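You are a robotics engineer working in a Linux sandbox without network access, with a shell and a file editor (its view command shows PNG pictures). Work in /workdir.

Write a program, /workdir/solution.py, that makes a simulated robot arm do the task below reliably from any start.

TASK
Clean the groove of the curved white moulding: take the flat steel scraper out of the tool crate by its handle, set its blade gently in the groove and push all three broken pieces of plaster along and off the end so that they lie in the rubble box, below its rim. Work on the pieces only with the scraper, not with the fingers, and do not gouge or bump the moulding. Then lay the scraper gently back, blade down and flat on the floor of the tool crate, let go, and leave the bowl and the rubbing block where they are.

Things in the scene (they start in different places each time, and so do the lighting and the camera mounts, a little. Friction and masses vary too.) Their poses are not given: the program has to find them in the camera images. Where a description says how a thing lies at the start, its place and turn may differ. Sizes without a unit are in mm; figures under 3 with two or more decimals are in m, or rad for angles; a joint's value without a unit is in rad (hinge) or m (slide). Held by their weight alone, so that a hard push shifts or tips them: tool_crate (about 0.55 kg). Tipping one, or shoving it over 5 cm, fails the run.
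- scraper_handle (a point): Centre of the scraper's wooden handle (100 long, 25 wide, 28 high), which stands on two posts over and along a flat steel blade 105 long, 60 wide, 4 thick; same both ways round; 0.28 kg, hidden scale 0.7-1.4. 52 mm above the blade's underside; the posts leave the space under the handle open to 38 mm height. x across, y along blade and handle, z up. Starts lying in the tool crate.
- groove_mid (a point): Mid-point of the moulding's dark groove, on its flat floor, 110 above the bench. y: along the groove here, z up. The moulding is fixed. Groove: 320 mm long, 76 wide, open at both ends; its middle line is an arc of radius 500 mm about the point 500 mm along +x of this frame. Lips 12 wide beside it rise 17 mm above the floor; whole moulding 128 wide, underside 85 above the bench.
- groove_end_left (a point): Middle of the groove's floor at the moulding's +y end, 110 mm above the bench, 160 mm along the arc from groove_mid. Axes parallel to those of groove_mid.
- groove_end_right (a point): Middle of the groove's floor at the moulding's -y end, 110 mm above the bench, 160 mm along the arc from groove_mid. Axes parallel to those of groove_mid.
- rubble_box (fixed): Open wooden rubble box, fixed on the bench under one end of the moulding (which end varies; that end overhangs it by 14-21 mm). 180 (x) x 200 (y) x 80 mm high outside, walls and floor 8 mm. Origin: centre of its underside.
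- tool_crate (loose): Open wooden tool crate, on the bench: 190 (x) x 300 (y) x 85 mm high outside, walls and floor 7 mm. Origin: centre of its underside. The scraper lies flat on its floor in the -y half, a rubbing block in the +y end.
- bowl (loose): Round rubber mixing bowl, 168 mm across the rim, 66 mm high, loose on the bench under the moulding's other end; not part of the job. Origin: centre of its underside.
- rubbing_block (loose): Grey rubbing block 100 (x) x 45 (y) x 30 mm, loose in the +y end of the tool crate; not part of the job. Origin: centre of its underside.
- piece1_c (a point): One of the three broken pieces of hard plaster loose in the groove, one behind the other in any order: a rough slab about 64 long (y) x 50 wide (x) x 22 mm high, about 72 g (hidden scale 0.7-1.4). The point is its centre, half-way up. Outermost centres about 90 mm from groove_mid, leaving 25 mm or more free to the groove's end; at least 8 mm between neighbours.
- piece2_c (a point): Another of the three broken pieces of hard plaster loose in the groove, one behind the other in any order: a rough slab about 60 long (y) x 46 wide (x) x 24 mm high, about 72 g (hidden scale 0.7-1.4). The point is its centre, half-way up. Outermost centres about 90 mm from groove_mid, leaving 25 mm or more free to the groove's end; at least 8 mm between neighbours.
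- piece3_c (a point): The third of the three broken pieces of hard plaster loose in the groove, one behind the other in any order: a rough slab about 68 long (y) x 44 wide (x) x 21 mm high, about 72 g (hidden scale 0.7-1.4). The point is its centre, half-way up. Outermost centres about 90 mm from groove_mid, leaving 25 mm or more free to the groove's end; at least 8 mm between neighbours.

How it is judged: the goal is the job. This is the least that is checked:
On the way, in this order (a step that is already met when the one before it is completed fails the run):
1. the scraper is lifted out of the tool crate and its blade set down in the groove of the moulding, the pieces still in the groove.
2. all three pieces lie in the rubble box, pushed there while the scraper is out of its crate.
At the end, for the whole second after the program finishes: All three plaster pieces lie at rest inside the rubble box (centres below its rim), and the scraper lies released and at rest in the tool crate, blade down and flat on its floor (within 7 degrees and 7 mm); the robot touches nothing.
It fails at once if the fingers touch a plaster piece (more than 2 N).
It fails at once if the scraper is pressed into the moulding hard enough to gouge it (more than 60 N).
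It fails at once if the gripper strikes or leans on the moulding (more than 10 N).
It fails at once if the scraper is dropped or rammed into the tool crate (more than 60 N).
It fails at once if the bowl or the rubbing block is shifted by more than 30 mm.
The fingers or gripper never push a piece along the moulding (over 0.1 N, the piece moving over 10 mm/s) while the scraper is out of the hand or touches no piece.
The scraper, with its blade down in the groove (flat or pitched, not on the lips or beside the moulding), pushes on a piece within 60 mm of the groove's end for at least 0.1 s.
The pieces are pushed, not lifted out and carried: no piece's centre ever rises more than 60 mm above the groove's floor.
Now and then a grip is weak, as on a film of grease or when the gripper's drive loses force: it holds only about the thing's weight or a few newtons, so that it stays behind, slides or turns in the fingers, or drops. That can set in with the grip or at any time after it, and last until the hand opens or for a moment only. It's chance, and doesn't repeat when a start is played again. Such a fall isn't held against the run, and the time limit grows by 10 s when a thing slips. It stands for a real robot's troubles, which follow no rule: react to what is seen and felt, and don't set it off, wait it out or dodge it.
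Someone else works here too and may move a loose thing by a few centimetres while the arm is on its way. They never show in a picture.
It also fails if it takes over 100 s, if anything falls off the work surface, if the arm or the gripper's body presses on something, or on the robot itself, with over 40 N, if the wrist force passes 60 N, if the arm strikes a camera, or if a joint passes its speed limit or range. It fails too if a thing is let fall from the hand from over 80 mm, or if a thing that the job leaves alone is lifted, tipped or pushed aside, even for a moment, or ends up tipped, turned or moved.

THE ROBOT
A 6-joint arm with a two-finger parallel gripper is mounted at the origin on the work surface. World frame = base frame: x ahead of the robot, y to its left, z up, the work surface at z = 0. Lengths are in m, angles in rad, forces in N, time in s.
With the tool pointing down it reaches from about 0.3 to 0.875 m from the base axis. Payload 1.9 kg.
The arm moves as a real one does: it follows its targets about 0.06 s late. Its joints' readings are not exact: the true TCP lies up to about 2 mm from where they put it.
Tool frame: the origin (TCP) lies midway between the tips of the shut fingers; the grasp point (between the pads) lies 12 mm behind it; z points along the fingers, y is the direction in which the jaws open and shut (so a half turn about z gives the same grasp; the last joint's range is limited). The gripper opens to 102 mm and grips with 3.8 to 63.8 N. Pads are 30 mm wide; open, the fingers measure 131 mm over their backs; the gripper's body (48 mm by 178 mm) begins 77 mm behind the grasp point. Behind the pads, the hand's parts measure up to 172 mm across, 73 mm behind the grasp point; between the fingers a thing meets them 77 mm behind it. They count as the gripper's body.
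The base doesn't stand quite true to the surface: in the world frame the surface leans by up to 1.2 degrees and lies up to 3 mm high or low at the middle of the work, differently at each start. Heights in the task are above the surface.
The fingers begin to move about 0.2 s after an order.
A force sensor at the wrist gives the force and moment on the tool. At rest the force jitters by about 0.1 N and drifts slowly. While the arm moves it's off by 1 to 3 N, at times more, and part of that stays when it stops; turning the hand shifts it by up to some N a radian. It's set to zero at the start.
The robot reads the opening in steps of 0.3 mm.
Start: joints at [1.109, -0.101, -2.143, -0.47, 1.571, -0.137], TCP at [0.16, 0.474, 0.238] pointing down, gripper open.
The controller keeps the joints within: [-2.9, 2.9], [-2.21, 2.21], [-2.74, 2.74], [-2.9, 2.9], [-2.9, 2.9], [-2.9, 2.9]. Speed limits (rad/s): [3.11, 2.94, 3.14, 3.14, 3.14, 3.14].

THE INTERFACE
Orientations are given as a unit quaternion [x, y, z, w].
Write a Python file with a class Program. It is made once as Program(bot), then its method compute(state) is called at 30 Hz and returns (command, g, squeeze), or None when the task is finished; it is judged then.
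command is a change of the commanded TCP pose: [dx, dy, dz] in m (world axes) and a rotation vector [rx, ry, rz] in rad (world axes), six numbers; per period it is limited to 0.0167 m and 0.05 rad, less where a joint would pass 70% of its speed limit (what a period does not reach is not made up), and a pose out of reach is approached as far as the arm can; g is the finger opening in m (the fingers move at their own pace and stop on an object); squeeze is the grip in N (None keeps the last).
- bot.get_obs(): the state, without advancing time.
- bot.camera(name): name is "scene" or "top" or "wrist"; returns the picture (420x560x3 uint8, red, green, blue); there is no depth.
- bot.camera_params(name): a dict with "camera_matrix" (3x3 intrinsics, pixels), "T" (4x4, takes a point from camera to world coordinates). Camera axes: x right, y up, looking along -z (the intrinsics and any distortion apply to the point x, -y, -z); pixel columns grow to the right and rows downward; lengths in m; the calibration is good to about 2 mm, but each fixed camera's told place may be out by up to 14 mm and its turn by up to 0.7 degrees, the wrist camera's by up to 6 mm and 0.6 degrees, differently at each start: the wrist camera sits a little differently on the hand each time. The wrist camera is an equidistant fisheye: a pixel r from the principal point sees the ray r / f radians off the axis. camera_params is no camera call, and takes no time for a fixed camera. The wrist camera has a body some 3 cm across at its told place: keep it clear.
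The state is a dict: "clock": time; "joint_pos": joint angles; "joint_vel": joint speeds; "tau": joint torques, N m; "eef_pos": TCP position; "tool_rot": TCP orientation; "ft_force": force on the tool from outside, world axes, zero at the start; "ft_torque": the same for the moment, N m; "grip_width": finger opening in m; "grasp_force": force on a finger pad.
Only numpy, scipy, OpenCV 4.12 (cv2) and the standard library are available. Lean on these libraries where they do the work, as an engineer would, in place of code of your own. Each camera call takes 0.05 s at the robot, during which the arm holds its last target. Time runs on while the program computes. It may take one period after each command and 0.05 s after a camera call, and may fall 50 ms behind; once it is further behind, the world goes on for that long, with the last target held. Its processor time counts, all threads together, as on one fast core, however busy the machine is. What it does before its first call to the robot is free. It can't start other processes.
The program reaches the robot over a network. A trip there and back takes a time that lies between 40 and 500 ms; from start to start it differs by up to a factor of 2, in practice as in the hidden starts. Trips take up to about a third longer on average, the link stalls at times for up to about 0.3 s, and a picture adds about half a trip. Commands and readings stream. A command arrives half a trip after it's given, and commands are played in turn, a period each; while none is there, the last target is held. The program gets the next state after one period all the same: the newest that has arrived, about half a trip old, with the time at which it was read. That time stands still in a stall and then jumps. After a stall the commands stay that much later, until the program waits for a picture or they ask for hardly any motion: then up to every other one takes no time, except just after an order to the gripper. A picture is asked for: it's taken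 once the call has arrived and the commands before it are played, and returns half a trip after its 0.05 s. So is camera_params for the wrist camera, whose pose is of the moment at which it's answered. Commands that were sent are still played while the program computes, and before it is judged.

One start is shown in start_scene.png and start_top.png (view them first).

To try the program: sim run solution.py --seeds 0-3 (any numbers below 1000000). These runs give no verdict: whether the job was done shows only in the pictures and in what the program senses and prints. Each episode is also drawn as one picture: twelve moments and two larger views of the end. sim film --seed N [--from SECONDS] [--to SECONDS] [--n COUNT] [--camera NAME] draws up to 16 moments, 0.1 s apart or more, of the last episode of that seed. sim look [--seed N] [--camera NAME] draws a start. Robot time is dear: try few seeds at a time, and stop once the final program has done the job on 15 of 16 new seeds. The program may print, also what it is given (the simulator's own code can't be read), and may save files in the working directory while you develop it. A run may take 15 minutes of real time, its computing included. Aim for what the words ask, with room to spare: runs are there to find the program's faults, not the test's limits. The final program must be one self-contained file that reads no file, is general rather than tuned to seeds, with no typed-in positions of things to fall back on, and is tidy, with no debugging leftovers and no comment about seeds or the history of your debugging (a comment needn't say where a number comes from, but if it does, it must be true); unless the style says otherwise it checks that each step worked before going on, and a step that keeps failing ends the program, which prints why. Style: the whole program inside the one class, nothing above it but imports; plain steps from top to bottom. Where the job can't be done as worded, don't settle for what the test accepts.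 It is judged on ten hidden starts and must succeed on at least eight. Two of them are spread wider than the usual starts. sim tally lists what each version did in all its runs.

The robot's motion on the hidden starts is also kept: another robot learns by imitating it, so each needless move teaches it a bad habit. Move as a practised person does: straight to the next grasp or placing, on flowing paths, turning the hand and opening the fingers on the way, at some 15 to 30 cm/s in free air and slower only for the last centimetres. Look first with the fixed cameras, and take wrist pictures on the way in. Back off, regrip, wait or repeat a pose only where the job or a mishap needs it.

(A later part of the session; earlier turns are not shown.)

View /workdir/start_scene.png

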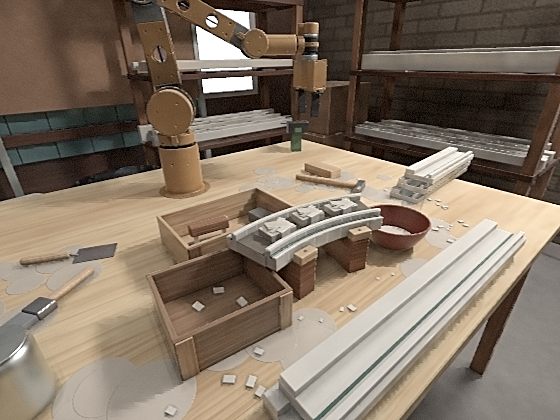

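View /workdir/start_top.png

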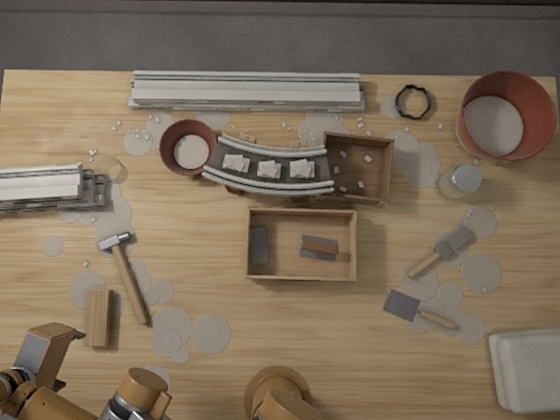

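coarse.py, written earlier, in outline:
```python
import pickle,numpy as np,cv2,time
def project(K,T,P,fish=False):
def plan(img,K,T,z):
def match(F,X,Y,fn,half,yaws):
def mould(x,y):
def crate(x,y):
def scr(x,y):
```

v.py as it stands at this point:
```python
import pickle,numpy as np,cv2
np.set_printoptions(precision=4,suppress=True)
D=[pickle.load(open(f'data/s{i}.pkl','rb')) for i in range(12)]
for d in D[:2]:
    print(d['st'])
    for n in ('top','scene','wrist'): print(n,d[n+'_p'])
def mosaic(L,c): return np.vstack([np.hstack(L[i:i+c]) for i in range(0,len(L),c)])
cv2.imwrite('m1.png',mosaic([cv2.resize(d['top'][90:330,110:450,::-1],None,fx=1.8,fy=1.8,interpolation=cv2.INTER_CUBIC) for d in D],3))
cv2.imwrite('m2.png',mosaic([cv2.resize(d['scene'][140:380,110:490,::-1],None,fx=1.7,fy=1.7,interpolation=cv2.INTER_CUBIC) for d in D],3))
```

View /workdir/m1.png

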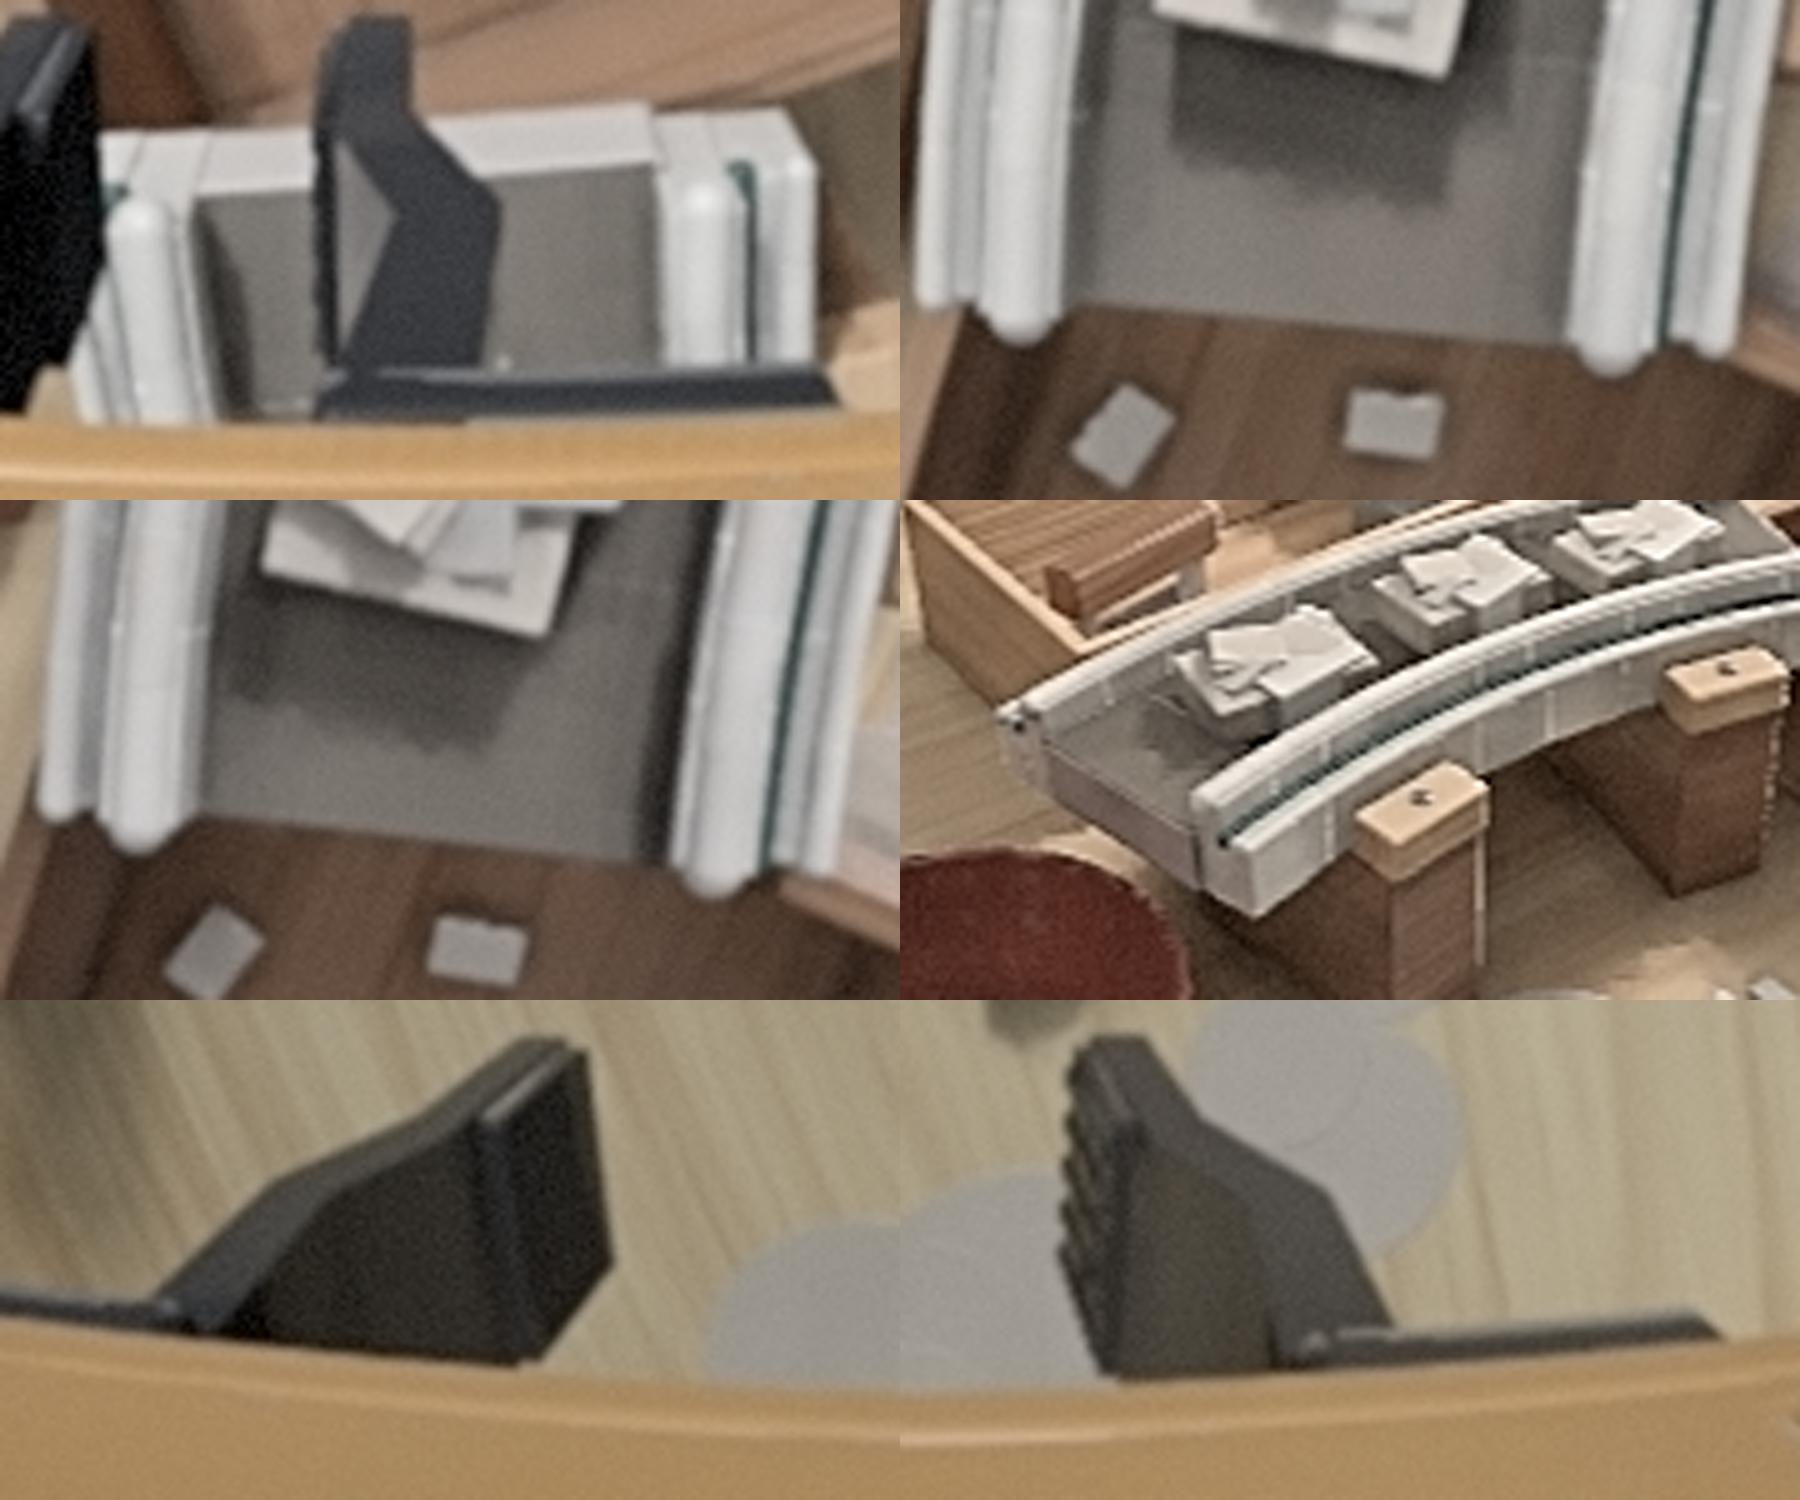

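```bash
cd /workdir; cat > fing.py <<'E'
import pickle,numpy as np,cv2
from scipy.spatial.transform import Rotation as R
from scipy.optimize import least_squares
from coarse import project
np.set_printoptions(precision=1,suppress=True,linewidth=150)
S=[pickle.load(open(f'data/s{i}.pkl','rb')) for i in range(12)]
def pose(v):
    T=np.eye(4);T[:3,:3]=R.from_rotvec(v[3:]).as_matrix();T[:3,3]=v[:3];return T
d=S[0];K=d['wrist_p']['camera_matrix']
H=np.eye(4);H[:3,:3]=R.from_quat(d['st']['tool_rot']).as_matrix()@[[0,1,0],[1,0,0],[0,0,-1]];H[:3,3]=d['st']['eef_pos']
M=np.linalg.inv(H)@d['wrist_p']['T']
def back(uv,y):
    a=(uv-K[:2,2])/K[0,0];t=np.hypot(*a.T);r=np.c_[a*(np.sin(t)/t)[:,None],np.cos(t)]*[1,-1,-1]@M[:3,:3].T
    return M[:3,3]+r*((y-M[1,3])/r[:,1])[:,None]
L=np.array([(165,1295),(270,1180),(430,1110),(525,1040),(583,1044),(612,1265),(560,1330)])/5+[39.6,14.6]
Rr=np.array([(1090,1335),(1060,1250),(1072,1040),(1140,1037),(1200,1115),(1325,1185),(1385,1310)])/5+[119.6,14.6]
uv=np.r_[L,Rr]; ys=np.array([15,15,15,15,15,-15,-15,-15,-15,15,15,15,15,15])*1e-3
seg=[(i,i+1) for i in range(13) if i!=6]; ts=np.linspace(.2,.8,6)
def pts(V): return np.concatenate([V[a]+ts[:,None]*(V[b]-V[a]) for a,b in seg]),np.repeat([V[b]-V[a] for a,b in seg],6,0)
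G=[cv2.GaussianBlur(s['wrist'].astype(np.float32).mean(2),(0,0),.7) for s in S]
C=np.zeros((12,6)); sg=np.array([.0025]*3+[.004]*3); uv0=uv.copy()
for rad in (12,8,5,3,2,2,2):
    P,D=pts(back(uv,ys)); obs=[]
    for g,c in zip(G,C):
        p=project(K,M@pose(c),P,1);t=project(K,M@pose(c),P+.01*D,1)-p;t/=np.hypot(*t.T)[:,None];n=np.c_[t[:,1],-t[:,0]]
        o=np.arange(-rad-.5,rad+.51,.125);pr=cv2.remap(g,(p[:,None]+n[:,None]*o[:,None]).astype(np.float32),None,cv2.INTER_CUBIC)
        gr=pr[:,8:]-pr[:,:-8];obs.append((p+n*o[4:-4][gr.argmax(1)][:,None],n))
    def res(x):
        u=x[:28].reshape(-1,2);P,_=pts(back(u,ys));c=x[28:].reshape(12,6)
        return np.concatenate([np.arcsinh(((project(K,M@pose(ci*sg),P,1)-q)*n).sum(1)/.4) for ci,(q,n) in zip(c,obs)]+[x[28:],(u-uv0-(u-uv0).mean(0)).ravel()/3])
    r=least_squares(res,np.r_[uv.ravel(),(C/sg).ravel()],max_nfev=15);uv=r.x[:28].reshape(-1,2);C=r.x[28:].reshape(12,6)*sg
    print(rad,np.median(abs(r.fun))*.4)
print(back(uv,ys)*1e3);print(np.c_[C[:,:3]*1e3,np.degrees(C[:,3:])*10])
print(back(np.array([[0,293.],[130,313],[270,320],[400,314],[505,302]]),.024)*1e3)
E
python3 fing.py
```

```text
12 0.2945724411848822
8 0.18227204528661684
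5 0.161792543770562
3 0.1497428274355979
2 0.15771691271349775
2 0.16831114107877654
2 0.15659021049988545
[[-62.   15.   72.7]
 [-64.3  15.   51.3]
 [-57.5  15.   32.2]
 [-57.4  15.    3.6]
 [-47.5  15.    9.1]
 [-50.7 -15.    1.7]
 [-50.5 -15.   20.2]
 [ 51.5 -15.   17.6]
 [ 51.5 -15.    1.1]
 [ 50.   15.    6.7]
 [ 58.8  15.    4. ]
 [ 59.   15.   32.1]
 [ 65.6  15.   50.9]
 [ 63.6  15.   69.6]]
[[-2.3  2.4 -2.1  0.5 -2.2 -3.2]
 [ 3.1  1.5 -1.   1.  -2.5 -0.5]
 [-0.7  3.5  0.5 -1.5  2.2  3.7]
 [-0.7 -0.6 -3.7  0.6 -1.6 -0.5]
 [-0.3 -3.2  3.   0.3 -0.5 -2.8]
 [-1.4 -5.  -0.2 -1.5  1.4  2.9]
 [-2.   0.4 -5.4  0.7 -0.6 -1.6]
 [ 1.6 -1.  -2.   3.1  0.4 -2. ]
 [ 1.6  0.7 -1.8  0.7  0.6  4.4]
 [-2.3  0.2 -2.7 -2.8  1.1  0.4]
 [ 2.7  1.6  2.9  0.4 -3.2 -1. ]
 [-0.7  3.1  1.9  0.   5.   2.1]]
[[-68.3  24.  105.3]
 [-17.6  24.  104.4]
 [ 18.8  24.  103.9]
 [ 51.9  24.  103.5]
 [ 86.1  24.  104.1]]
```

```bash
cd /workdir; cat > vision.txt <<'E'
    # ---------------------------------------------------------------- geometry

    @staticmethod
    def pose(x=0., y=0., z=0., roll=0., pitch=0., yaw=0.):
        """4x4 pose: a lean about the x and y axes, then a turn about z."""
        c, s = np.cos(yaw), np.sin(yaw)
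        T = np.array([[c, -s, 0, x], [s, c, 0, y], [0, 0, 1, z], [0, 0, 0, 1.]])
        T[:3, :3] = T[:3, :3] @ cv2.Rodrigues(np.array([roll, pitch, 0.]))[0]
        return T

    @staticmethod
    def apply(T, points):
        return points @ T[:3, :3].T + T[:3, 3]

    def frame(self, name):
        """World pose of a thing; the estimates are kept relative to the bench."""
        return self.pose(*self.est["bench"]) @ self.pose(*self.est[name])

    def arc(self, along, across=0., up=0.):
        """Groove coordinates to points in the moulding's frame."""
        a, r = np.asarray(along) / self.RADIUS, self.RADIUS - np.asarray(across)
        return np.stack(np.broadcast_arrays(self.RADIUS - r * np.cos(a), r * np.sin(a), up), -1)

    def in_groove(self, along, across=0., up=0.):
        """World pose of the scraper lying along the groove."""
        return self.frame("moulding") @ self.pose(*self.arc(along, across, up), yaw=-along / self.RADIUS)

    # ------------------------------------------------------------------ vision

    def make_view(self, name, rgb, hand, opening):
        """A picture with its colour features and a mask of what the gripper leaves visible."""
        red, green, blue = cv2.split(cv2.log(cv2.GaussianBlur(rgb.astype(np.float32), (0, 0), .6) + 8))
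        view = dict(name=name, hand=hand if name == "wrist" else np.eye(4), rgb=rgb,
                    light=green, white=blue, bright=cv2.exp(green) / 120,
                    grey=np.clip(blue - red, -.4, 0), brown=red - blue, red=red + blue - 2 * green,
                    clear=np.ones(red.shape, np.uint8))
        if name == "wrist":
            for side, finger in zip((-1, 1), self.FINGERS):
                corners = np.r_[finger, [[side * .05, -.015, .08]]] + [side * (opening - self.WIDEST) / 2, 0, 0]
                self.blank(view["clear"], self.project(view, self.apply(hand, corners)))
            edge = self.project(view, self.apply(hand, np.linspace([-.09, .027, .104], [.13, .027, .104], 12)))
            cv2.fillPoly(view["clear"], [np.int32(np.r_[edge, [[2000, 2000], [-2000, 2000]]])], 0)
        return view

    @staticmethod
    def blank(mask, pixels):
        hull = cv2.convexHull(np.int32(np.round(pixels)))
        cv2.fillConvexPoly(mask, hull, 0)
        cv2.polylines(mask, [hull], True, 0, 5)

    def eye(self, view):
        """World pose of the camera, with the fitted correction to its told pose."""
        return view["hand"] @ self.cameras[view["name"]]["T"] @ self.pose(*self.est[view["name"]])

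    def project(self, view, points):
        T, K = self.eye(view), self.cameras[view["name"]]["camera_matrix"]
        p = (points - T[:3, 3]) @ (T[:3, :3] * [1, -1, -1])
        if view["name"] == "wrist":
            r = np.hypot(p[..., 0], p[..., 1]) + 1e-9
            scale = np.arctan2(r, p[..., 2]) / r
        else:
            scale = 1 / p[..., 2]
        return p[..., :2] * scale[..., None] * K.diagonal()[:2] + K[:2, 2]

    @staticmethod
    def sample(image, pixels):
        return cv2.remap(image, pixels.astype(np.float32), None, cv2.INTER_LINEAR)

    def pattern(self, name, x, y):
        """How a thing looks from above: (feature, height, where it is high, where it is low)."""
        if name == "moulding":
            across = abs(np.hypot(x - self.RADIUS, y) - self.RADIUS)
            beyond = abs(np.arctan2(y, self.RADIUS - x)) * self.RADIUS - self.END
            lips, floor = abs(across - .045) < .007, abs(across - .031) < .005
            return [("white", .015, lips & (beyond < 0), floor & (beyond < 0) | lips & (abs(beyond - .018) < .014))]
        if name == "crate":
            out = np.maximum(abs(x) - .095, abs(y) - .15)
            return [("light", .085, abs(out + .0035) < .0035, (abs(out + .011) < .003) | (abs(out - .003) < .002))]
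        out = np.maximum(abs(x) - .03, abs(y) - self.TIP)
        return [("grey", .004, (out < 0) & (abs(x) > .014), abs(out - .006) < .005),
                ("brown", .06, (abs(x) < .011) & (abs(y) < .048), (abs(abs(x) - .019) < .005) & (abs(y) < .048))]

    def search(self, view, name, centre, reach, yaws, height, step=.003):
        """Best match of a thing's pattern on the bench near centre: (score, estimate)."""
        size = {"moulding": .21, "crate": .19, "scraper": .08}[name]
        half = round(size / step)
        x, y = np.mgrid[-half:half + 1, -half:half + 1].astype(np.float32) * step
        n = round(reach / step) + half
        X, Y = np.mgrid[-n:n + 1, -n:n + 1] * step + np.reshape(centre[:2], (2, 1, 1))
        plans = []
        for feature, up, _, _ in self.pattern(name, x, y):
            points = np.dstack([X, Y, np.full(X.shape, height + up)])
            pixels = self.project(view, self.apply(self.pose(*self.est["bench"]), points))
            plan, clear = self.sample(view[feature], pixels), np.float32(self.sample(view["clear"] * 255, pixels) == 255)
            surround = cv2.blur(plan * clear, (25, 25)) / (cv2.blur(clear, (25, 25)) + 1e-6)
            plans.append(np.clip(plan - surround, -.5, .5) * clear)
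        best = (-np.inf, None)
        for yaw in yaws:
            c, s = float(np.cos(yaw)), float(np.sin(yaw))
            score = sum(cv2.matchTemplate(plan, np.float32(high / high.sum() - low / low.sum()), cv2.TM_CCORR)
                        for plan, (_, _, high, low) in zip(plans, self.pattern(name, c * x + s * y, c * y - s * x)))
            _, peak, _, (j, i) = cv2.minMaxLoc(score)
            if peak > best[0]:
                best = peak, np.array([X[i + half, 0], Y[0, j + half], height, 0, 0, yaw])
        return best

    def placed(self, view, name):
        """World pose of a thing when the picture was taken."""
        if name == "fingers":
            return view["hand"]
        return view["hand"] @ self.pose(*self.est[name]) if name == "held" else self.frame(name)

    def outlines(self, view, name):
        """Edges of a thing in its own frame: (feature, signed, corners, points per side, visible mask).

        Seen from the camera, a signed edge has the higher feature value on its left.
        """
        T, clear = self.placed(view, name), view["clear"]
        if name == "fingers":
            return [("bright", True, finger, 6, np.ones_like(clear)) for finger in self.FINGERS]
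        if name == "crate":
            ring = np.array([[1, 1, 1], [-1, 1, 1], [-1, -1, 1], [1, -1, 1], [1, 1, 1]])
            return [("light", False, ring * [.088, .143, .085], 16, clear)]
        if name == "moulding":
            eye = self.apply(np.linalg.inv(T), self.eye(view)[:3, 3])
            edges = []
            for side in (-1, 1):
                # The dark floor ends at the lip's foot, or at its crest where the lip hides the foot.
                along = side * np.linspace(.15, -.15, 41)
                foot = self.arc(along, side * .038)
                outward = self.arc(along, side * 1.038) - foot
                slope = ((eye - foot) * outward).sum(1) / eye[2]
                hidden = np.max([0 * slope, .012 * slope, .012 * slope - .006 + .005 * np.hypot(1, slope)], 0)
                edges.append(("bright", True, self.arc(along, side * (.038 - hidden)), 1, clear))
                # Past an end, the camera sees the white end face or else the coloured things below.
                end = self.arc(side * self.END, side * np.array([-.022, .022]))
                facing = (eye - end[0]) @ (end[0] - self.arc(side * (self.END - .001), side * -.022)) > 0
                edges.append(("bright", True, end, 8, clear) if facing else ("grey", True, end[::-1], 8, clear))
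            return edges
        edges = []
        for feature, solid in (("brown", self.HANDLE), ("grey", self.BLADE)):
            pixels = self.project(view, self.apply(T, solid))
            hull = cv2.convexHull(np.float32(pixels), clockwise=True, returnPoints=False).ravel()
            edges.append((feature, True, solid[np.r_[hull, hull[0]]], None, clear))
            clear = clear.copy()
            self.blank(clear, pixels)
        return edges

    def find_edges(self, view, name, reach):
        """Pairs points on a thing's edges with image edges up to reach pixels away."""
        T, pairs, visible = self.placed(view, name), [], 0
        offsets = np.arange(-reach - 1, reach + 1.1, .5)
        for feature, signed, corners, count, clear in self.outlines(view, name):
            sides = np.diff(corners, axis=0)
            counts = np.full(len(sides), count) if count else np.int32(np.linalg.norm(sides, axis=1) / .006)
            share = np.concatenate([(np.arange(k) + 1) / (k + 1) for k in counts])
            sides = np.repeat(sides, counts, 0)
            points = np.repeat(corners[:-1], counts, 0) + share[:, None] * sides
            pixels = self.project(view, self.apply(T, points))
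            normal = (self.project(view, self.apply(T, points + .01 * sides)) - pixels)[:, ::-1] * [1, -1]
            normal /= np.linalg.norm(normal, axis=1, keepdims=True)
            lines = pixels[:, None] + normal[:, None] * offsets[:, None]
            profile = self.sample(view[feature], lines)
            rise = profile[:, 3:] - profile[:, :-3]
            rise = rise if signed else abs(rise)
            at = offsets[3:] - .75
            k = (rise * (1 - .4 * (at / reach) ** 2))[:, 1:-1].argmax(1) + 1
            before, peak, after = (rise[np.arange(len(k)), k + d] for d in (-1, 0, 1))
            shift = at[k] + np.clip(.25 * (after - before) / np.maximum(2 * peak - before - after, 1e-6), -.5, .5)
            found = pixels + normal * shift[:, None]
            seen = self.sample(clear, np.stack([pixels, found - 2 * normal, found + 2 * normal], 1)).all(1)
            visible += seen.sum()
            pairs.append(np.c_[points, found, normal][seen & (peak > .04)])
        pairs = np.concatenate(pairs)
        return dict(view=view, name=name, points=pairs[:, :3], found=pairs[:, 3:5], normal=pairs[:, 5:], visible=visible)

    def misfit(self, edges):
        pixels = self.project(edges["view"], self.apply(self.placed(edges["view"], edges["name"]), edges["points"]))
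        return ((pixels - edges["found"]) * edges["normal"]).sum(1)

    def adjust(self, sightings, spreads):
        """Fits the estimates named in spreads to the sighted edges; a spread of zero holds a value."""
        names = list(spreads)
        spread = np.array([spreads[k] for k in names])
        now = np.array([self.est[k] for k in names])
        prior = np.array([0 * self.est[k] if k in self.MOUNTS else self.est[k] for k in names])
        prior[[k in self.HEIGHTS for k in names], 2:5] = prior[[k in self.HEIGHTS for k in names], 2:5]
        free = spread > 0

        def residuals(x):
            now[free] = prior[free] + x * spread[free]
            self.est.update(zip(names, now))
            return np.concatenate([x] + [.4 * np.arcsinh(self.misfit(e) / .5) for e in sightings])

        residuals(least_squares(residuals, (now - prior)[free] / spread[free], max_nfev=5, ftol=1e-3).x)

    def trace(self, view, name, spreads, reaches=(5, 3, 2)):
        """Pulls a thing's outline onto the picture: (edges, share of the visible outline that fits)."""
        for reach in reaches:
            edges = self.find_edges(view, name, reach)
            self.adjust([edges], spreads)
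        return edges, (abs(self.misfit(edges)) < 1).sum() / max(edges["visible"], 12)
E
cat > head.txt <<'E'
import cv2
import numpy as np
from scipy.optimize import least_squares
from scipy.spatial.transform import Rotation
class Program:
    RADIUS, END = .5, .16
    TIP=.0525
    WIDEST=.102
    HEIGHTS={}
    FLIP = np.array([[0., 1, 0], [1, 0, 0], [0, 0, -1]])
    BLADE = np.array([[x, y, z] for x in (-.03, .03) for y in (-.0525, .0525) for z in (0, .004)])
    HANDLE = np.array([[i * x, y, .052 + k * z] for x, z in ((.0125, .011), (.0095, .014)) for i in (-1, 1) for k in (-1, 1) for y in (-.05, .05)])
    FINGERS = np.array([[[-62.6, 15, 72.7], [-64.9, 15, 51.3], [-58.1, 15, 32.2], [-58, 15, 3.6], [-48.1, 15, 9.1], [-51.3, -15, 1.7], [-51.1, -15, 20.2]],
                        [[50.9, -15, 17.6], [50.9, -15, 1.1], [49.4, 15, 6.7], [58.2, 15, 4], [58.4, 15, 32.1], [65, 15, 50.9], [63, 15, 69.6]]]) / 1000
    MOUNTS = {"top": [.007] * 3 + [.006] * 3, "scene": [.007] * 3 + [.006] * 3,"wrist": [.003] * 3 + [.005] * 3, "bench": [0, 0, .01, .01, .01, 0]}
    FLAT=[.02,.02,0,0,0,.1]
E
cat head.txt vision.txt > core.py
cat > t1.py <<'E'
import pickle,time,sys
from core import *
cv2.setNumThreads(1)
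np.set_printoptions(precision=1,suppress=True,linewidth=170)
def draw(P,es,sc=2):
    v=es[0]['view'];im=cv2.resize(v['rgb'][...,::-1],None,fx=sc,fy=sc,interpolation=cv2.INTER_CUBIC)
    for e in es:
        px=P.project(v,P.apply(P.placed(v,e['name']),e['points']))
        for p,r in zip(px,P.misfit(e)): cv2.circle(im,tuple(np.int32((p+.5)*sc)),1,(0,255,0) if abs(r)<.5 else (0,255,255) if abs(r)<1 else (0,0,255),-1)
    return im[:340*sc]
if __name__=='__main__':
  out=[]
  for i in range(4):
    pics=pickle.load(open(f'data/e{i}.pkl','rb'))[0]; s=pickle.load(open(f'data/s{i}.pkl','rb'))
    P=Program()
    def hand(st):
        H=np.eye(4);H[:3,:3]=Rotation.from_quat(st['tool_rot']).as_matrix()@P.FLIP;H[:3,3]=st['eef_pos'];return H
    P.cameras={k:dict(s[k+'_p']) for k in('top','wrist','scene')};P.cameras['wrist']['T']=np.linalg.inv(hand(s['st']))@s['wrist_p']['T']
    P.est={k:np.zeros(6) for k in P.MOUNTS}
    V=[P.make_view(p[0],p[1],hand(p[3]),p[3]['grip_width']) for p in pics]
    t=time.process_time()
    e0,q=P.trace(P.make_view('wrist',s['wrist'],hand(s['st']),.102),'fingers',{'wrist':P.MOUNTS['wrist']},(14,8,4,2)); print('seed',i,q,P.est['wrist']*1e3)
    sc,P.est['moulding']=P.search(V[0],'moulding',[.6,0],.3,np.radians(np.arange(-36,37,3)),.11,.004)
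    e1,q=P.trace(V[0],'moulding',{'moulding':P.FLAT},(3,2)); print(sc,q,P.est['moulding']*1e3,time.process_time()-t)
    sc,P.est['crate']=P.search(V[0],'crate',[.5,0],.3,np.radians(np.arange(-36,37,3)),0,.004)
    sc2,P.est['scraper']=P.search(V[0],'scraper',P.est['crate'],.12,np.radians(np.arange(-45,46,5)),.007); print(sc,sc2,time.process_time()-t)
    E=[e0,e1]; ims=[draw(P,[e1])]
    for k in (2,3,6):
        v=V[k];t=time.process_time();es=[]
        for n in ('moulding','crate','scraper'):
            sc=0
            if k==2: sc,P.est[n]=P.search(v,n,P.est[n],.04,P.est[n][5]+np.radians(np.arange(-4,5,1)),P.est[n][2])
            old=P.est[n].copy()
            e,q=P.trace(v,n,{n:P.FLAT},(4,2));es.append(e);print('  ',k,n,round(sc,2),round(q,2),e['visible'],(P.est[n]-old)*1e3)
        E+=es
        P.adjust(E,{**P.MOUNTS,'moulding':P.FLAT,'crate':P.FLAT,'scraper':P.FLAT})
        print('  =',np.array([np.median(abs(P.misfit(e)))*10 for e in E]),'bench',P.est['bench'][2:5]*1e3,'wr',P.est['wrist']*1e3,P.in_groove(.16)[:3,3]*1e3,P.in_groove(-.16)[:3,3]*1e3,P.frame('scraper')[:3,3]*1e3,round(time.process_time()-t,2))
        ims.append(draw(P,es))
    out.append(np.vstack([np.hstack(ims[:2]),np.hstack(ims[2:])]))
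  cv2.imwrite('m1.png',out[0]);cv2.imwrite('m2.png',out[1])
E
OMP_NUM_THREADS=1 python3 t1.py
```

View /workdir/m1.png

```text
seed 0 0.9861111111111112 [-2.8  2.5 -2.2  1.1 -2.6 -4.4]
0.6784509420394897 0.9479166666666666 [ 636.7   45.4  110.     0.     0.  -121.2] 0.04698289600000005
0.1799783855676651 0.6168543696403503 0.07307850599999999
   2 moulding 0.4 0.81 72 [ 1.  -4.9  0.   0.   0.  -4.2]
   2 crate 0.18 0.77 35 [ -1.3  -2.7   0.    0.    0.  -12.2]
   2 scraper 0.33 0.75 63 [-2.9 -7.2  0.   0.   0.  48.2]
  = [1.6 2.2 1.3 1.  3.6] bench [ 0.3 -0.1  1.2] wr [-3.   2.4 -2.1  1.2 -3.8 -4.2] [674.2 201.4 109.4] [ 635.7 -110.8  109.5] [433.4 -56.3   6.8] 0.09
   3 moulding 0 0.79 39 [ 3.6 -2.   0.   0.   0.   5.9]
   3 crate 0 0.75 24 [ 2.  -2.5  0.   0.   0.  -0.9]
   3 scraper 0 0.72 90 [1.8 2.8 0.  0.  0.  4.7]
  = [1.9 2.3 5.1 7.  9.4 3.7 3.5 5.1] bench [-1.6  3.9 -7.7] wr [-4.2  2.5 -1.8  1.4 -9.7 -0.6] [676.2 208.5 114.4] [ 637.  -103.6  112.9] [435.9 -53.6   8.5] 0.07
   6 moulding 0 0.72 40 [-2.6  0.3  0.   0.   0.  -0.6]
   6 crate 0 0.83 30 [-1.2  1.2  0.   0.   0.   2.8]
   6 scraper 0 0.62 72 [-2.6 -2.7  0.   0.   0.   4.8]
  = [ 1.4  1.7  2.7  3.1  4.3  5.2  4.6  3.4  6.   2.9 12.4] bench [ -3.6   3.5 -13.7] wr [-3.6  2.2 -1.8  2.4 -8.5 -6.1] [674.7 202.1 116.3] [ 635.9 -110.1  114.7] [436.1 -54.3   9.1] 0.11
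seed 1 0.9861111111111112 [ 2.7  1.4 -1.   2.1 -3.1 -1.2]
0.6318838596343994 0.9895833333333334 [616.9  77.4 110.    0.    0.  104.8] 0.031983713999999996
0.303425669670105 0.5254702568054199 0.05752336400000002
   2 moulding 0.38 0.56 73 [  2.5 -34.2   0.    0.    0.   55.4]
   2 crate 0.17 0.88 32 [-2.2 -0.8  0.   0.   0.  -8.9]
   2 scraper 0.16 0.82 40 [-2.1 -9.   0.   0.   0.  23.6]
  = [1.6 2.2 1.3 1.1 1.8] bench [-1.4 -0.5  7.1] wr [ 2.4  1.4 -0.9  2.5 -4.3 -0.4] [636.3 225.5 104. ] [667.8 -87.5 104. ] [425.1 -88.    2.7] 0.09
   3 moulding 0 0.97 32 [ 5.4  1.3  0.   0.   0.  10.5]
   3 crate 0 0.56 25 [2.5 0.2 0.  0.  0.  7.1]
   3 scraper 0 0.55 87 [ 1.9  4.1  0.   0.   0.  -3.7]
  = [1.6 2.2 6.8 3.9 4.5 2.  4.6 7.8] bench [ 8.9 -0.6 12.9] wr [ 2.8  0.9 -0.9  4.9 -2.6 -2. ] [634.6 229.1 110.6] [666.5 -83.8 110.4] [426.8 -82.3  10.4] 0.09
   6 moulding 0 0.68 40 [-1.4  0.3  0.   0.   0.  -7.8]
   6 crate 0 0.83 23 [0.5 0.1 0.  0.  0.  3.6]
   6 scraper 0 0.61 70 [-0.9 -1.7  0.   0.   0.  13.5]
  = [2.4 2.  6.3 3.1 4.1 3.5 3.  6.1 5.2 2.  7.3] bench [ 7.5  1.9 10.2] wr [ 3.4  0.8 -1.1  5.3 -0.  -5.3] [634.7 223.5 111.5] [666.7 -89.4 110.5] [426.2 -82.5  10. ] 0.11
seed 2 0.9722222222222222 [-1.3  3.   0.7  0.5  3.   4.7]
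0.6736621856689453 0.9791666666666666 [627.5 -17.5 110.    0.    0.   38.4] 0.032939406000000115
0.2775421738624573 0.529546856880188 0.059038576000000065
   2 moulding 0.38 0.64 73 [  1.1   5.2   0.    0.    0.  -13.9]
   2 crate 0.2 0.89 38 [-1.2 -1.8  0.   0.   0.  -8.6]
   2 scraper 0.37 0.54 72 [ -3.9  -1.7   0.    0.    0.  -26.4]
  = [1.1 4.  2.4 1.6 2.4] bench [-5.6  2.7 -7.6] wr [-1.4  3.1  0.8  0.1  3.   5.3] [635.5 145.6 109.6] [ 645.1 -168.9  108.9] [428.6 -92.8   4.4] 0.1
   3 moulding 0 0.82 40 [ 3.4 -6.5  0.   0.   0.  12.1]
   3 crate 0 0.91 23 [ 0.2  1.3  0.   0.   0.  -2.1]
   3 scraper 0 0.7 86 [0.6 1.4 0.  0.  0.  0.2]
  = [ 1.5  3.  16.7  3.1  3.3  5.2  3.8  4.2] bench [ -9.1   8.2 -16.8] wr [-1.8  2.8  1.1  1.7  0.3  5.8] [635.2 139.9 112.8] [ 649.1 -174.4  110.4] [429.7 -91.7   4.4] 0.09
   6 moulding 0 1.0 44 [-1.8 -5.   0.   0.   0.  14. ]
   6 crate 0 0.65 26 [ 0.1  0.7  0.   0.   0.  -4.9]
   6 scraper 0 0.45 47 [-1.8 -0.5  0.   0.   0.  15.8]
  = [ 1.6  3.   5.9  3.9  3.6 17.7  7.2  3.6  3.4  3.   9.5] bench [ -9.   13.9 -17.9] wr [-1.9  2.9  1.1  1.5 -0.3  5.6] [632.1 135.3 114.2] [ 649.1 -178.8  110.1] [429.8 -91.7   4.4] 0.11
seed 3 0.9722222222222222 [-1.2 -0.6 -3.7  0.8 -1.8 -0.9]
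0.5817055702209473 0.90625 [635.5 -55.  110.    0.    0.  -49.6] 0.037083317000000005
0.30702275037765503 0.4791494309902191 0.06595698900000002
   2 moulding 0.32 0.83 58 [ 1.2 -2.3  0.   0.   0.   4.9]
   2 crate 0.2 0.78 41 [-1.3 -1.9  0.   0.   0.   8.5]
   2 scraper 0.27 0.57 75 [-3.1 -5.4  0.   0.   0.  17.7]
  = [1.6 3.6 1.6 2.2 3.7] bench [-8.6  1.6 -8.6] wr [-1.1 -0.5 -3.7  0.4 -1.1 -0.9] [665.8 105.6 107.3] [ 650.8 -208.6  106.7] [423.6 -94.8   1.9] 0.1
   3 moulding 0 1.0 12 [3.4 0.2 0.  0.  0.  5. ]
   3 crate 0 0.71 24 [1.2 0.1 0.  0.  0.  1.8]
   3 scraper 0 0.65 79 [ 2.6  1.7  0.   0.   0.  10.9]
  = [ 1.4  3.4  2.4  1.3  8.9 16.8  2.4  5. ] bench [-13.    6.7 -18.9] wr [-2.  -1.3 -3.   6.  -6.6  0.1] [666.2 107.4 110.3] [ 652.2 -206.9  108. ] [426.5 -92.4   1.4] 0.09
   6 moulding 0 0.63 49 [-2.2 -3.8  0.   0.   0.   7.3]
   6 crate 0 0.8 25 [ 5.   0.7  0.   0.   0.  -2.7]
   6 scraper 0 0.72 50 [-3.7 -0.6  0.   0.   0.  -5.9]
  = [ 1.4  3.2  3.9  1.9  8.7 10.5  9.2  7.1  5.3  6.5  9.9] bench [-14.   -3.9 -22.7] wr [-1.6 -1.2 -3.2  4.7 -5.  -2.6] [665.1 104.1 110.7] [ 650.5 -210.1  111.6] [426.2 -92.5   3. ] 0.11
```

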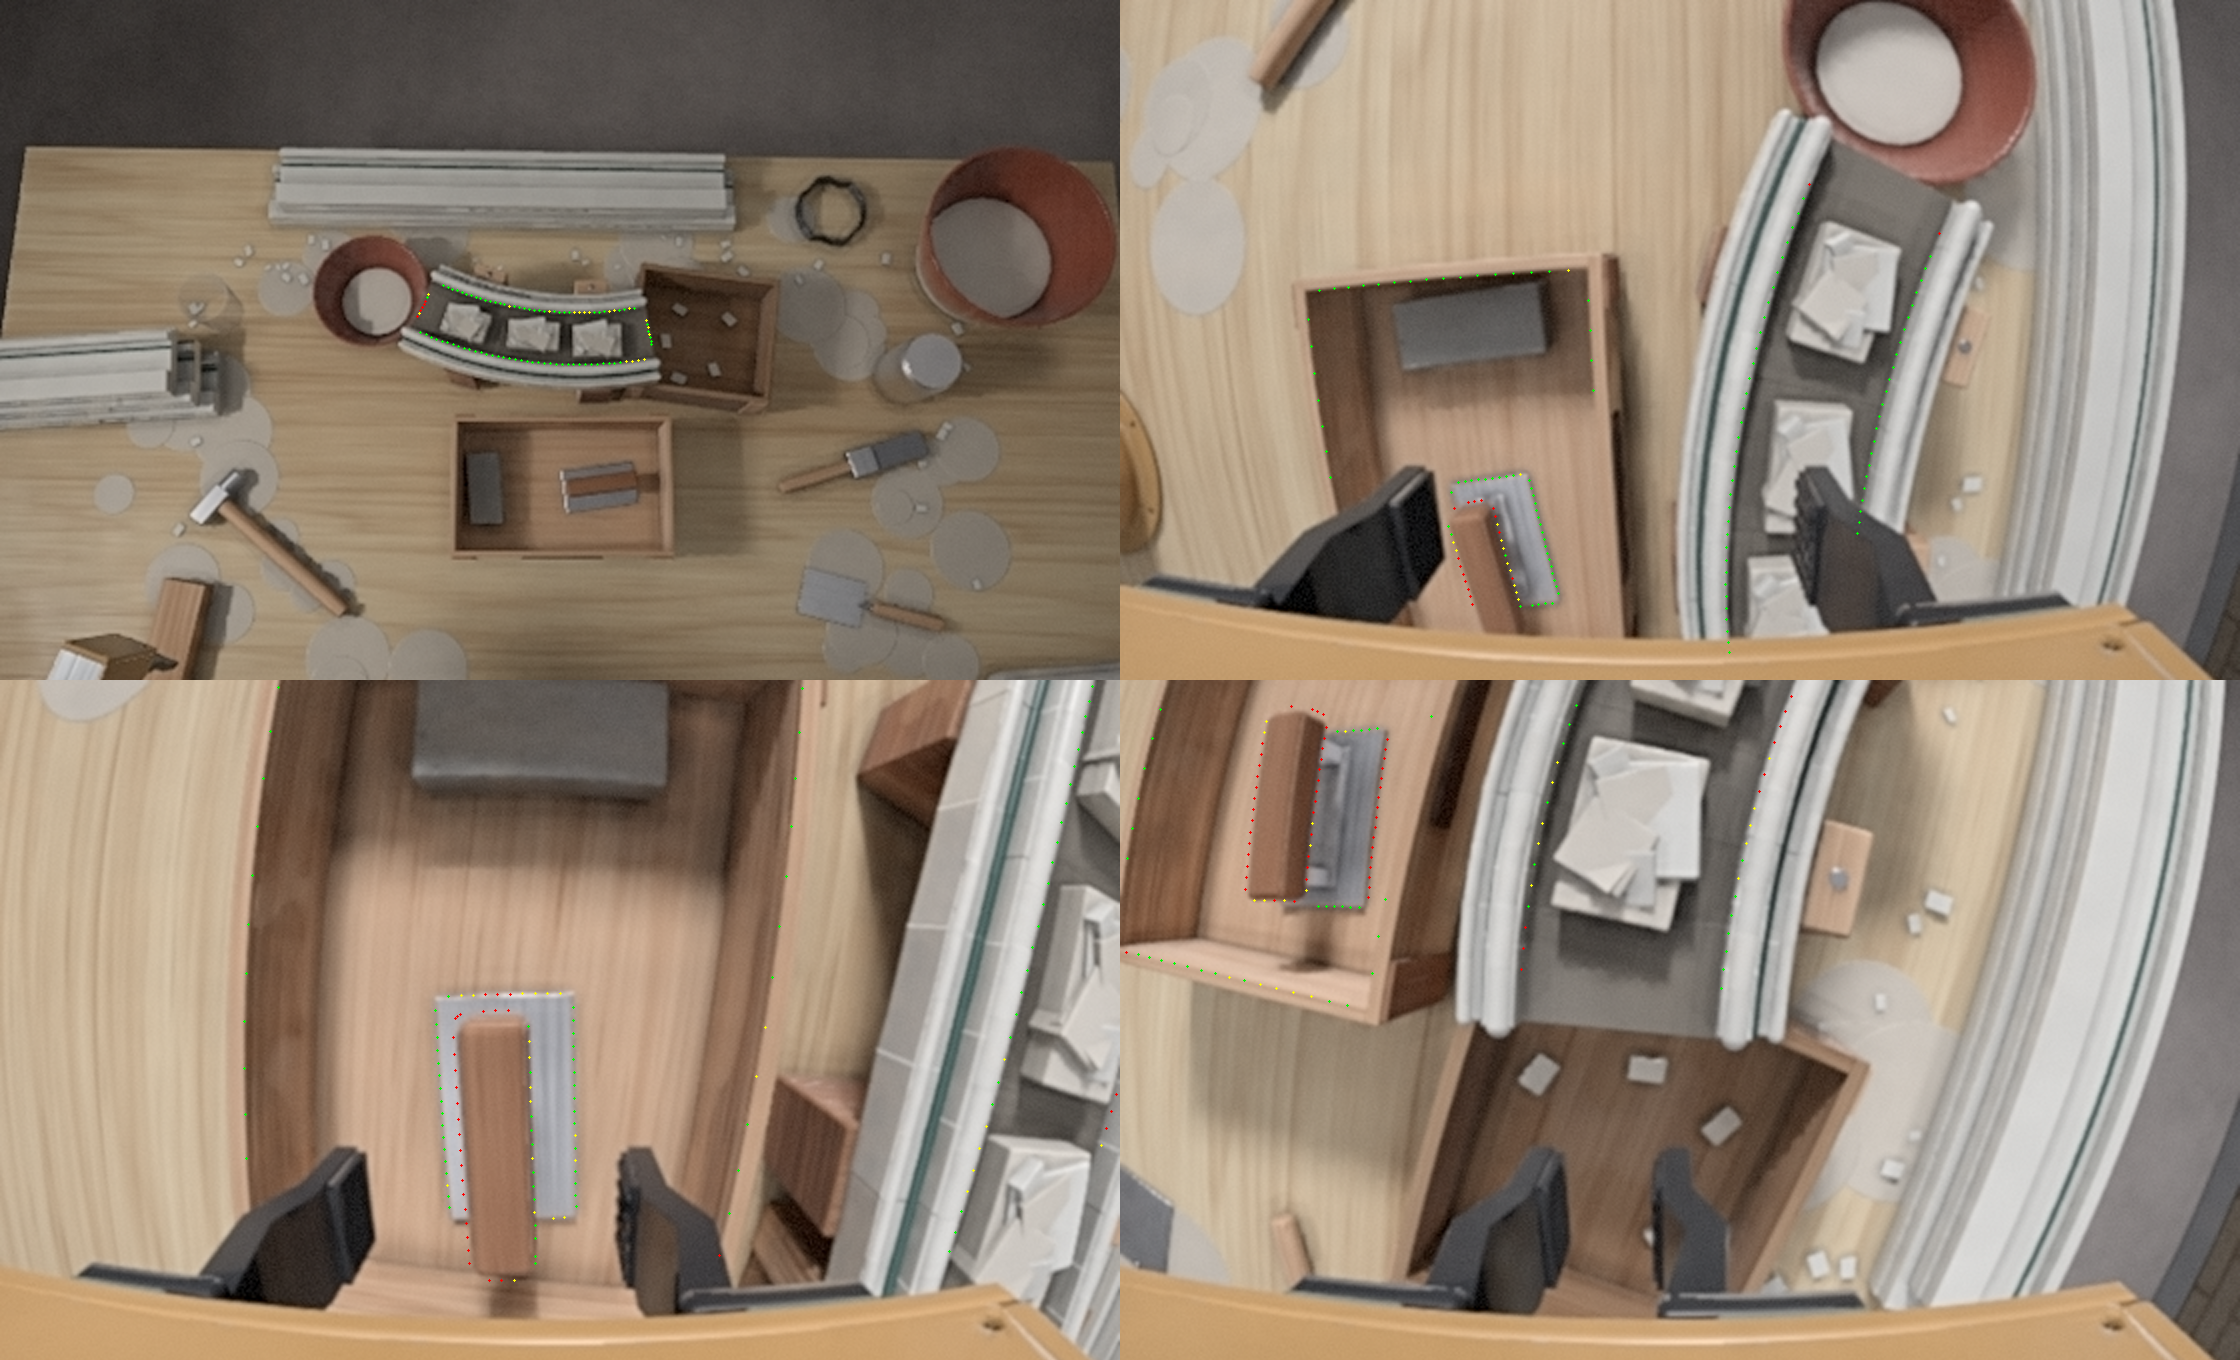

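```bash
cd /workdir; cat > t2.py <<'E'
from t1 import *
def load(i):
    pics=pickle.load(open(f'data/e{i}.pkl','rb'))[0]; s=pickle.load(open(f'data/s{i}.pkl','rb'))
    P=Program()
    def hand(st):
        H=np.eye(4);H[:3,:3]=Rotation.from_quat(st['tool_rot']).as_matrix()@P.FLIP;H[:3,3]=st['eef_pos'];return H
    P.cameras={k:dict(s[k+'_p']) for k in('top','wrist','scene')};P.cameras['wrist']['T']=np.linalg.inv(hand(s['st']))@s['wrist_p']['T']
    P.est={k:np.zeros(6) for k in P.MOUNTS}
    V=[P.make_view(p[0],p[1],hand(p[3]),p[3]['grip_width']) for p in pics]
    e0,q=P.trace(P.make_view('wrist',s['wrist'],hand(s['st']),.102),'fingers',{'wrist':P.MOUNTS['wrist']},(14,8,4,2))
    sc,P.est['moulding']=P.search(V[0],'moulding',[.6,0],.3,np.radians(np.arange(-36,37,3)),.11,.004)
    e1,q=P.trace(V[0],'moulding',{'moulding':P.FLAT},(4,3))
    sc,P.est['crate']=P.search(V[0],'crate',[.5,0],.3,np.radians(np.arange(-36,37,3)),0,.004)
    sc2,P.est['scraper']=P.search(V[0],'scraper',P.est['crate'],.12,np.radians(np.arange(-45,46,5)),.007)
    return P,V,[e0,e1]
if __name__=='__main__':
  rows=[]
  for i in range(4):
    P,V,E=load(i); r=[]
    for k in (0,2,6,5):
        m=P.est['moulding'].copy()
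        if k: P.trace(V[k],'moulding',{'moulding':[.02,0,0,0,0,.02]},(12,6,3))
        A,C=np.mgrid[.2:-.2:-.001,-.075:.075:.001]
        im=P.sample(V[k]['rgb'],P.project(V[k],P.apply(P.frame('moulding'),P.arc(A,C))))[...,::-1].copy()
        g=np.log(im[:,60:90].mean(1)+8); g=g[:,0]-g[:,2]; d=g[2:]-g[:-2]
        print(i,k,200-(d[15:60].argmax()+16),200-(d[340:385].argmin()+341))
        im[[40,360],::4]=(0,255,0); im[::6,[37,113]]=(0,255,0); r.append(im); P.est['moulding']=m
    rows.append(np.hstack(r))
    # blade and handle size seen from the hover
    v=V[3]; _,P.est['scraper']=P.search(v,'scraper',P.est['scraper'],.04,P.est['scraper'][5]+np.radians(np.arange(-6,7,2)),.007)
    e,q=P.trace(v,'scraper',{'scraper':P.FLAT},(6,5,5)); m=P.misfit(e); p=e['points']; h=p[:,2]>.02
    print('  scr', np.array([np.median(m[a&b])*10 for a in (~h,h) for b in ((p[:,0]<0)&(abs(p[:,1])<.049),(p[:,0]>0)&(abs(p[:,1])<.049),p[:,1]>.049,p[:,1]<-.049)]))
  cv2.imwrite('m1.png',cv2.resize(np.vstack([np.hstack(rows[:2]),np.hstack(rows[2:])]),None,fx=1.6,fy=1.6))
E
OMP_NUM_THREADS=1 python3 t2.py
```

View /workdir/m1.png

```text
0 0 168 -162
0 2 162 -149
0 6 184 -163
0 5 170 -141
  scr [  3.5   2.9   2.7  14.4 -20.5  -6.  -35.2  -1.1]
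1 0 161 -162
1 2 143 -147
1 6 184 -182
1 5 161 -141
  scr [ 25.2  -3.8   2.1   0.9  -5.8  15.7 -11.7   nan]
2 0 165 -163
2 2 157 -184
2 6 184 -161
2 5 165 -141
  scr [ -5.2  -3.3   1.8  -3.4 -12.3  -9.3 -36.6 -14.3]
3 0 163 -165
3 2 167 -147
3 6 184 -158
3 5 178 -141
  scr [ -4.4 -13.3   1.4 -17.2  -2.3 -32.6 -21.8   nan]
numpy/_core/fromnumeric.py:3860: RuntimeWarning: Mean of empty slice.
  return _methods._mean(a, axis=axis, dtype=dtype,
numpy/_core/_methods.py:144: RuntimeWarning: invalid value encountered in scalar divide
  ret = ret.dtype.type(ret / rcount)
```

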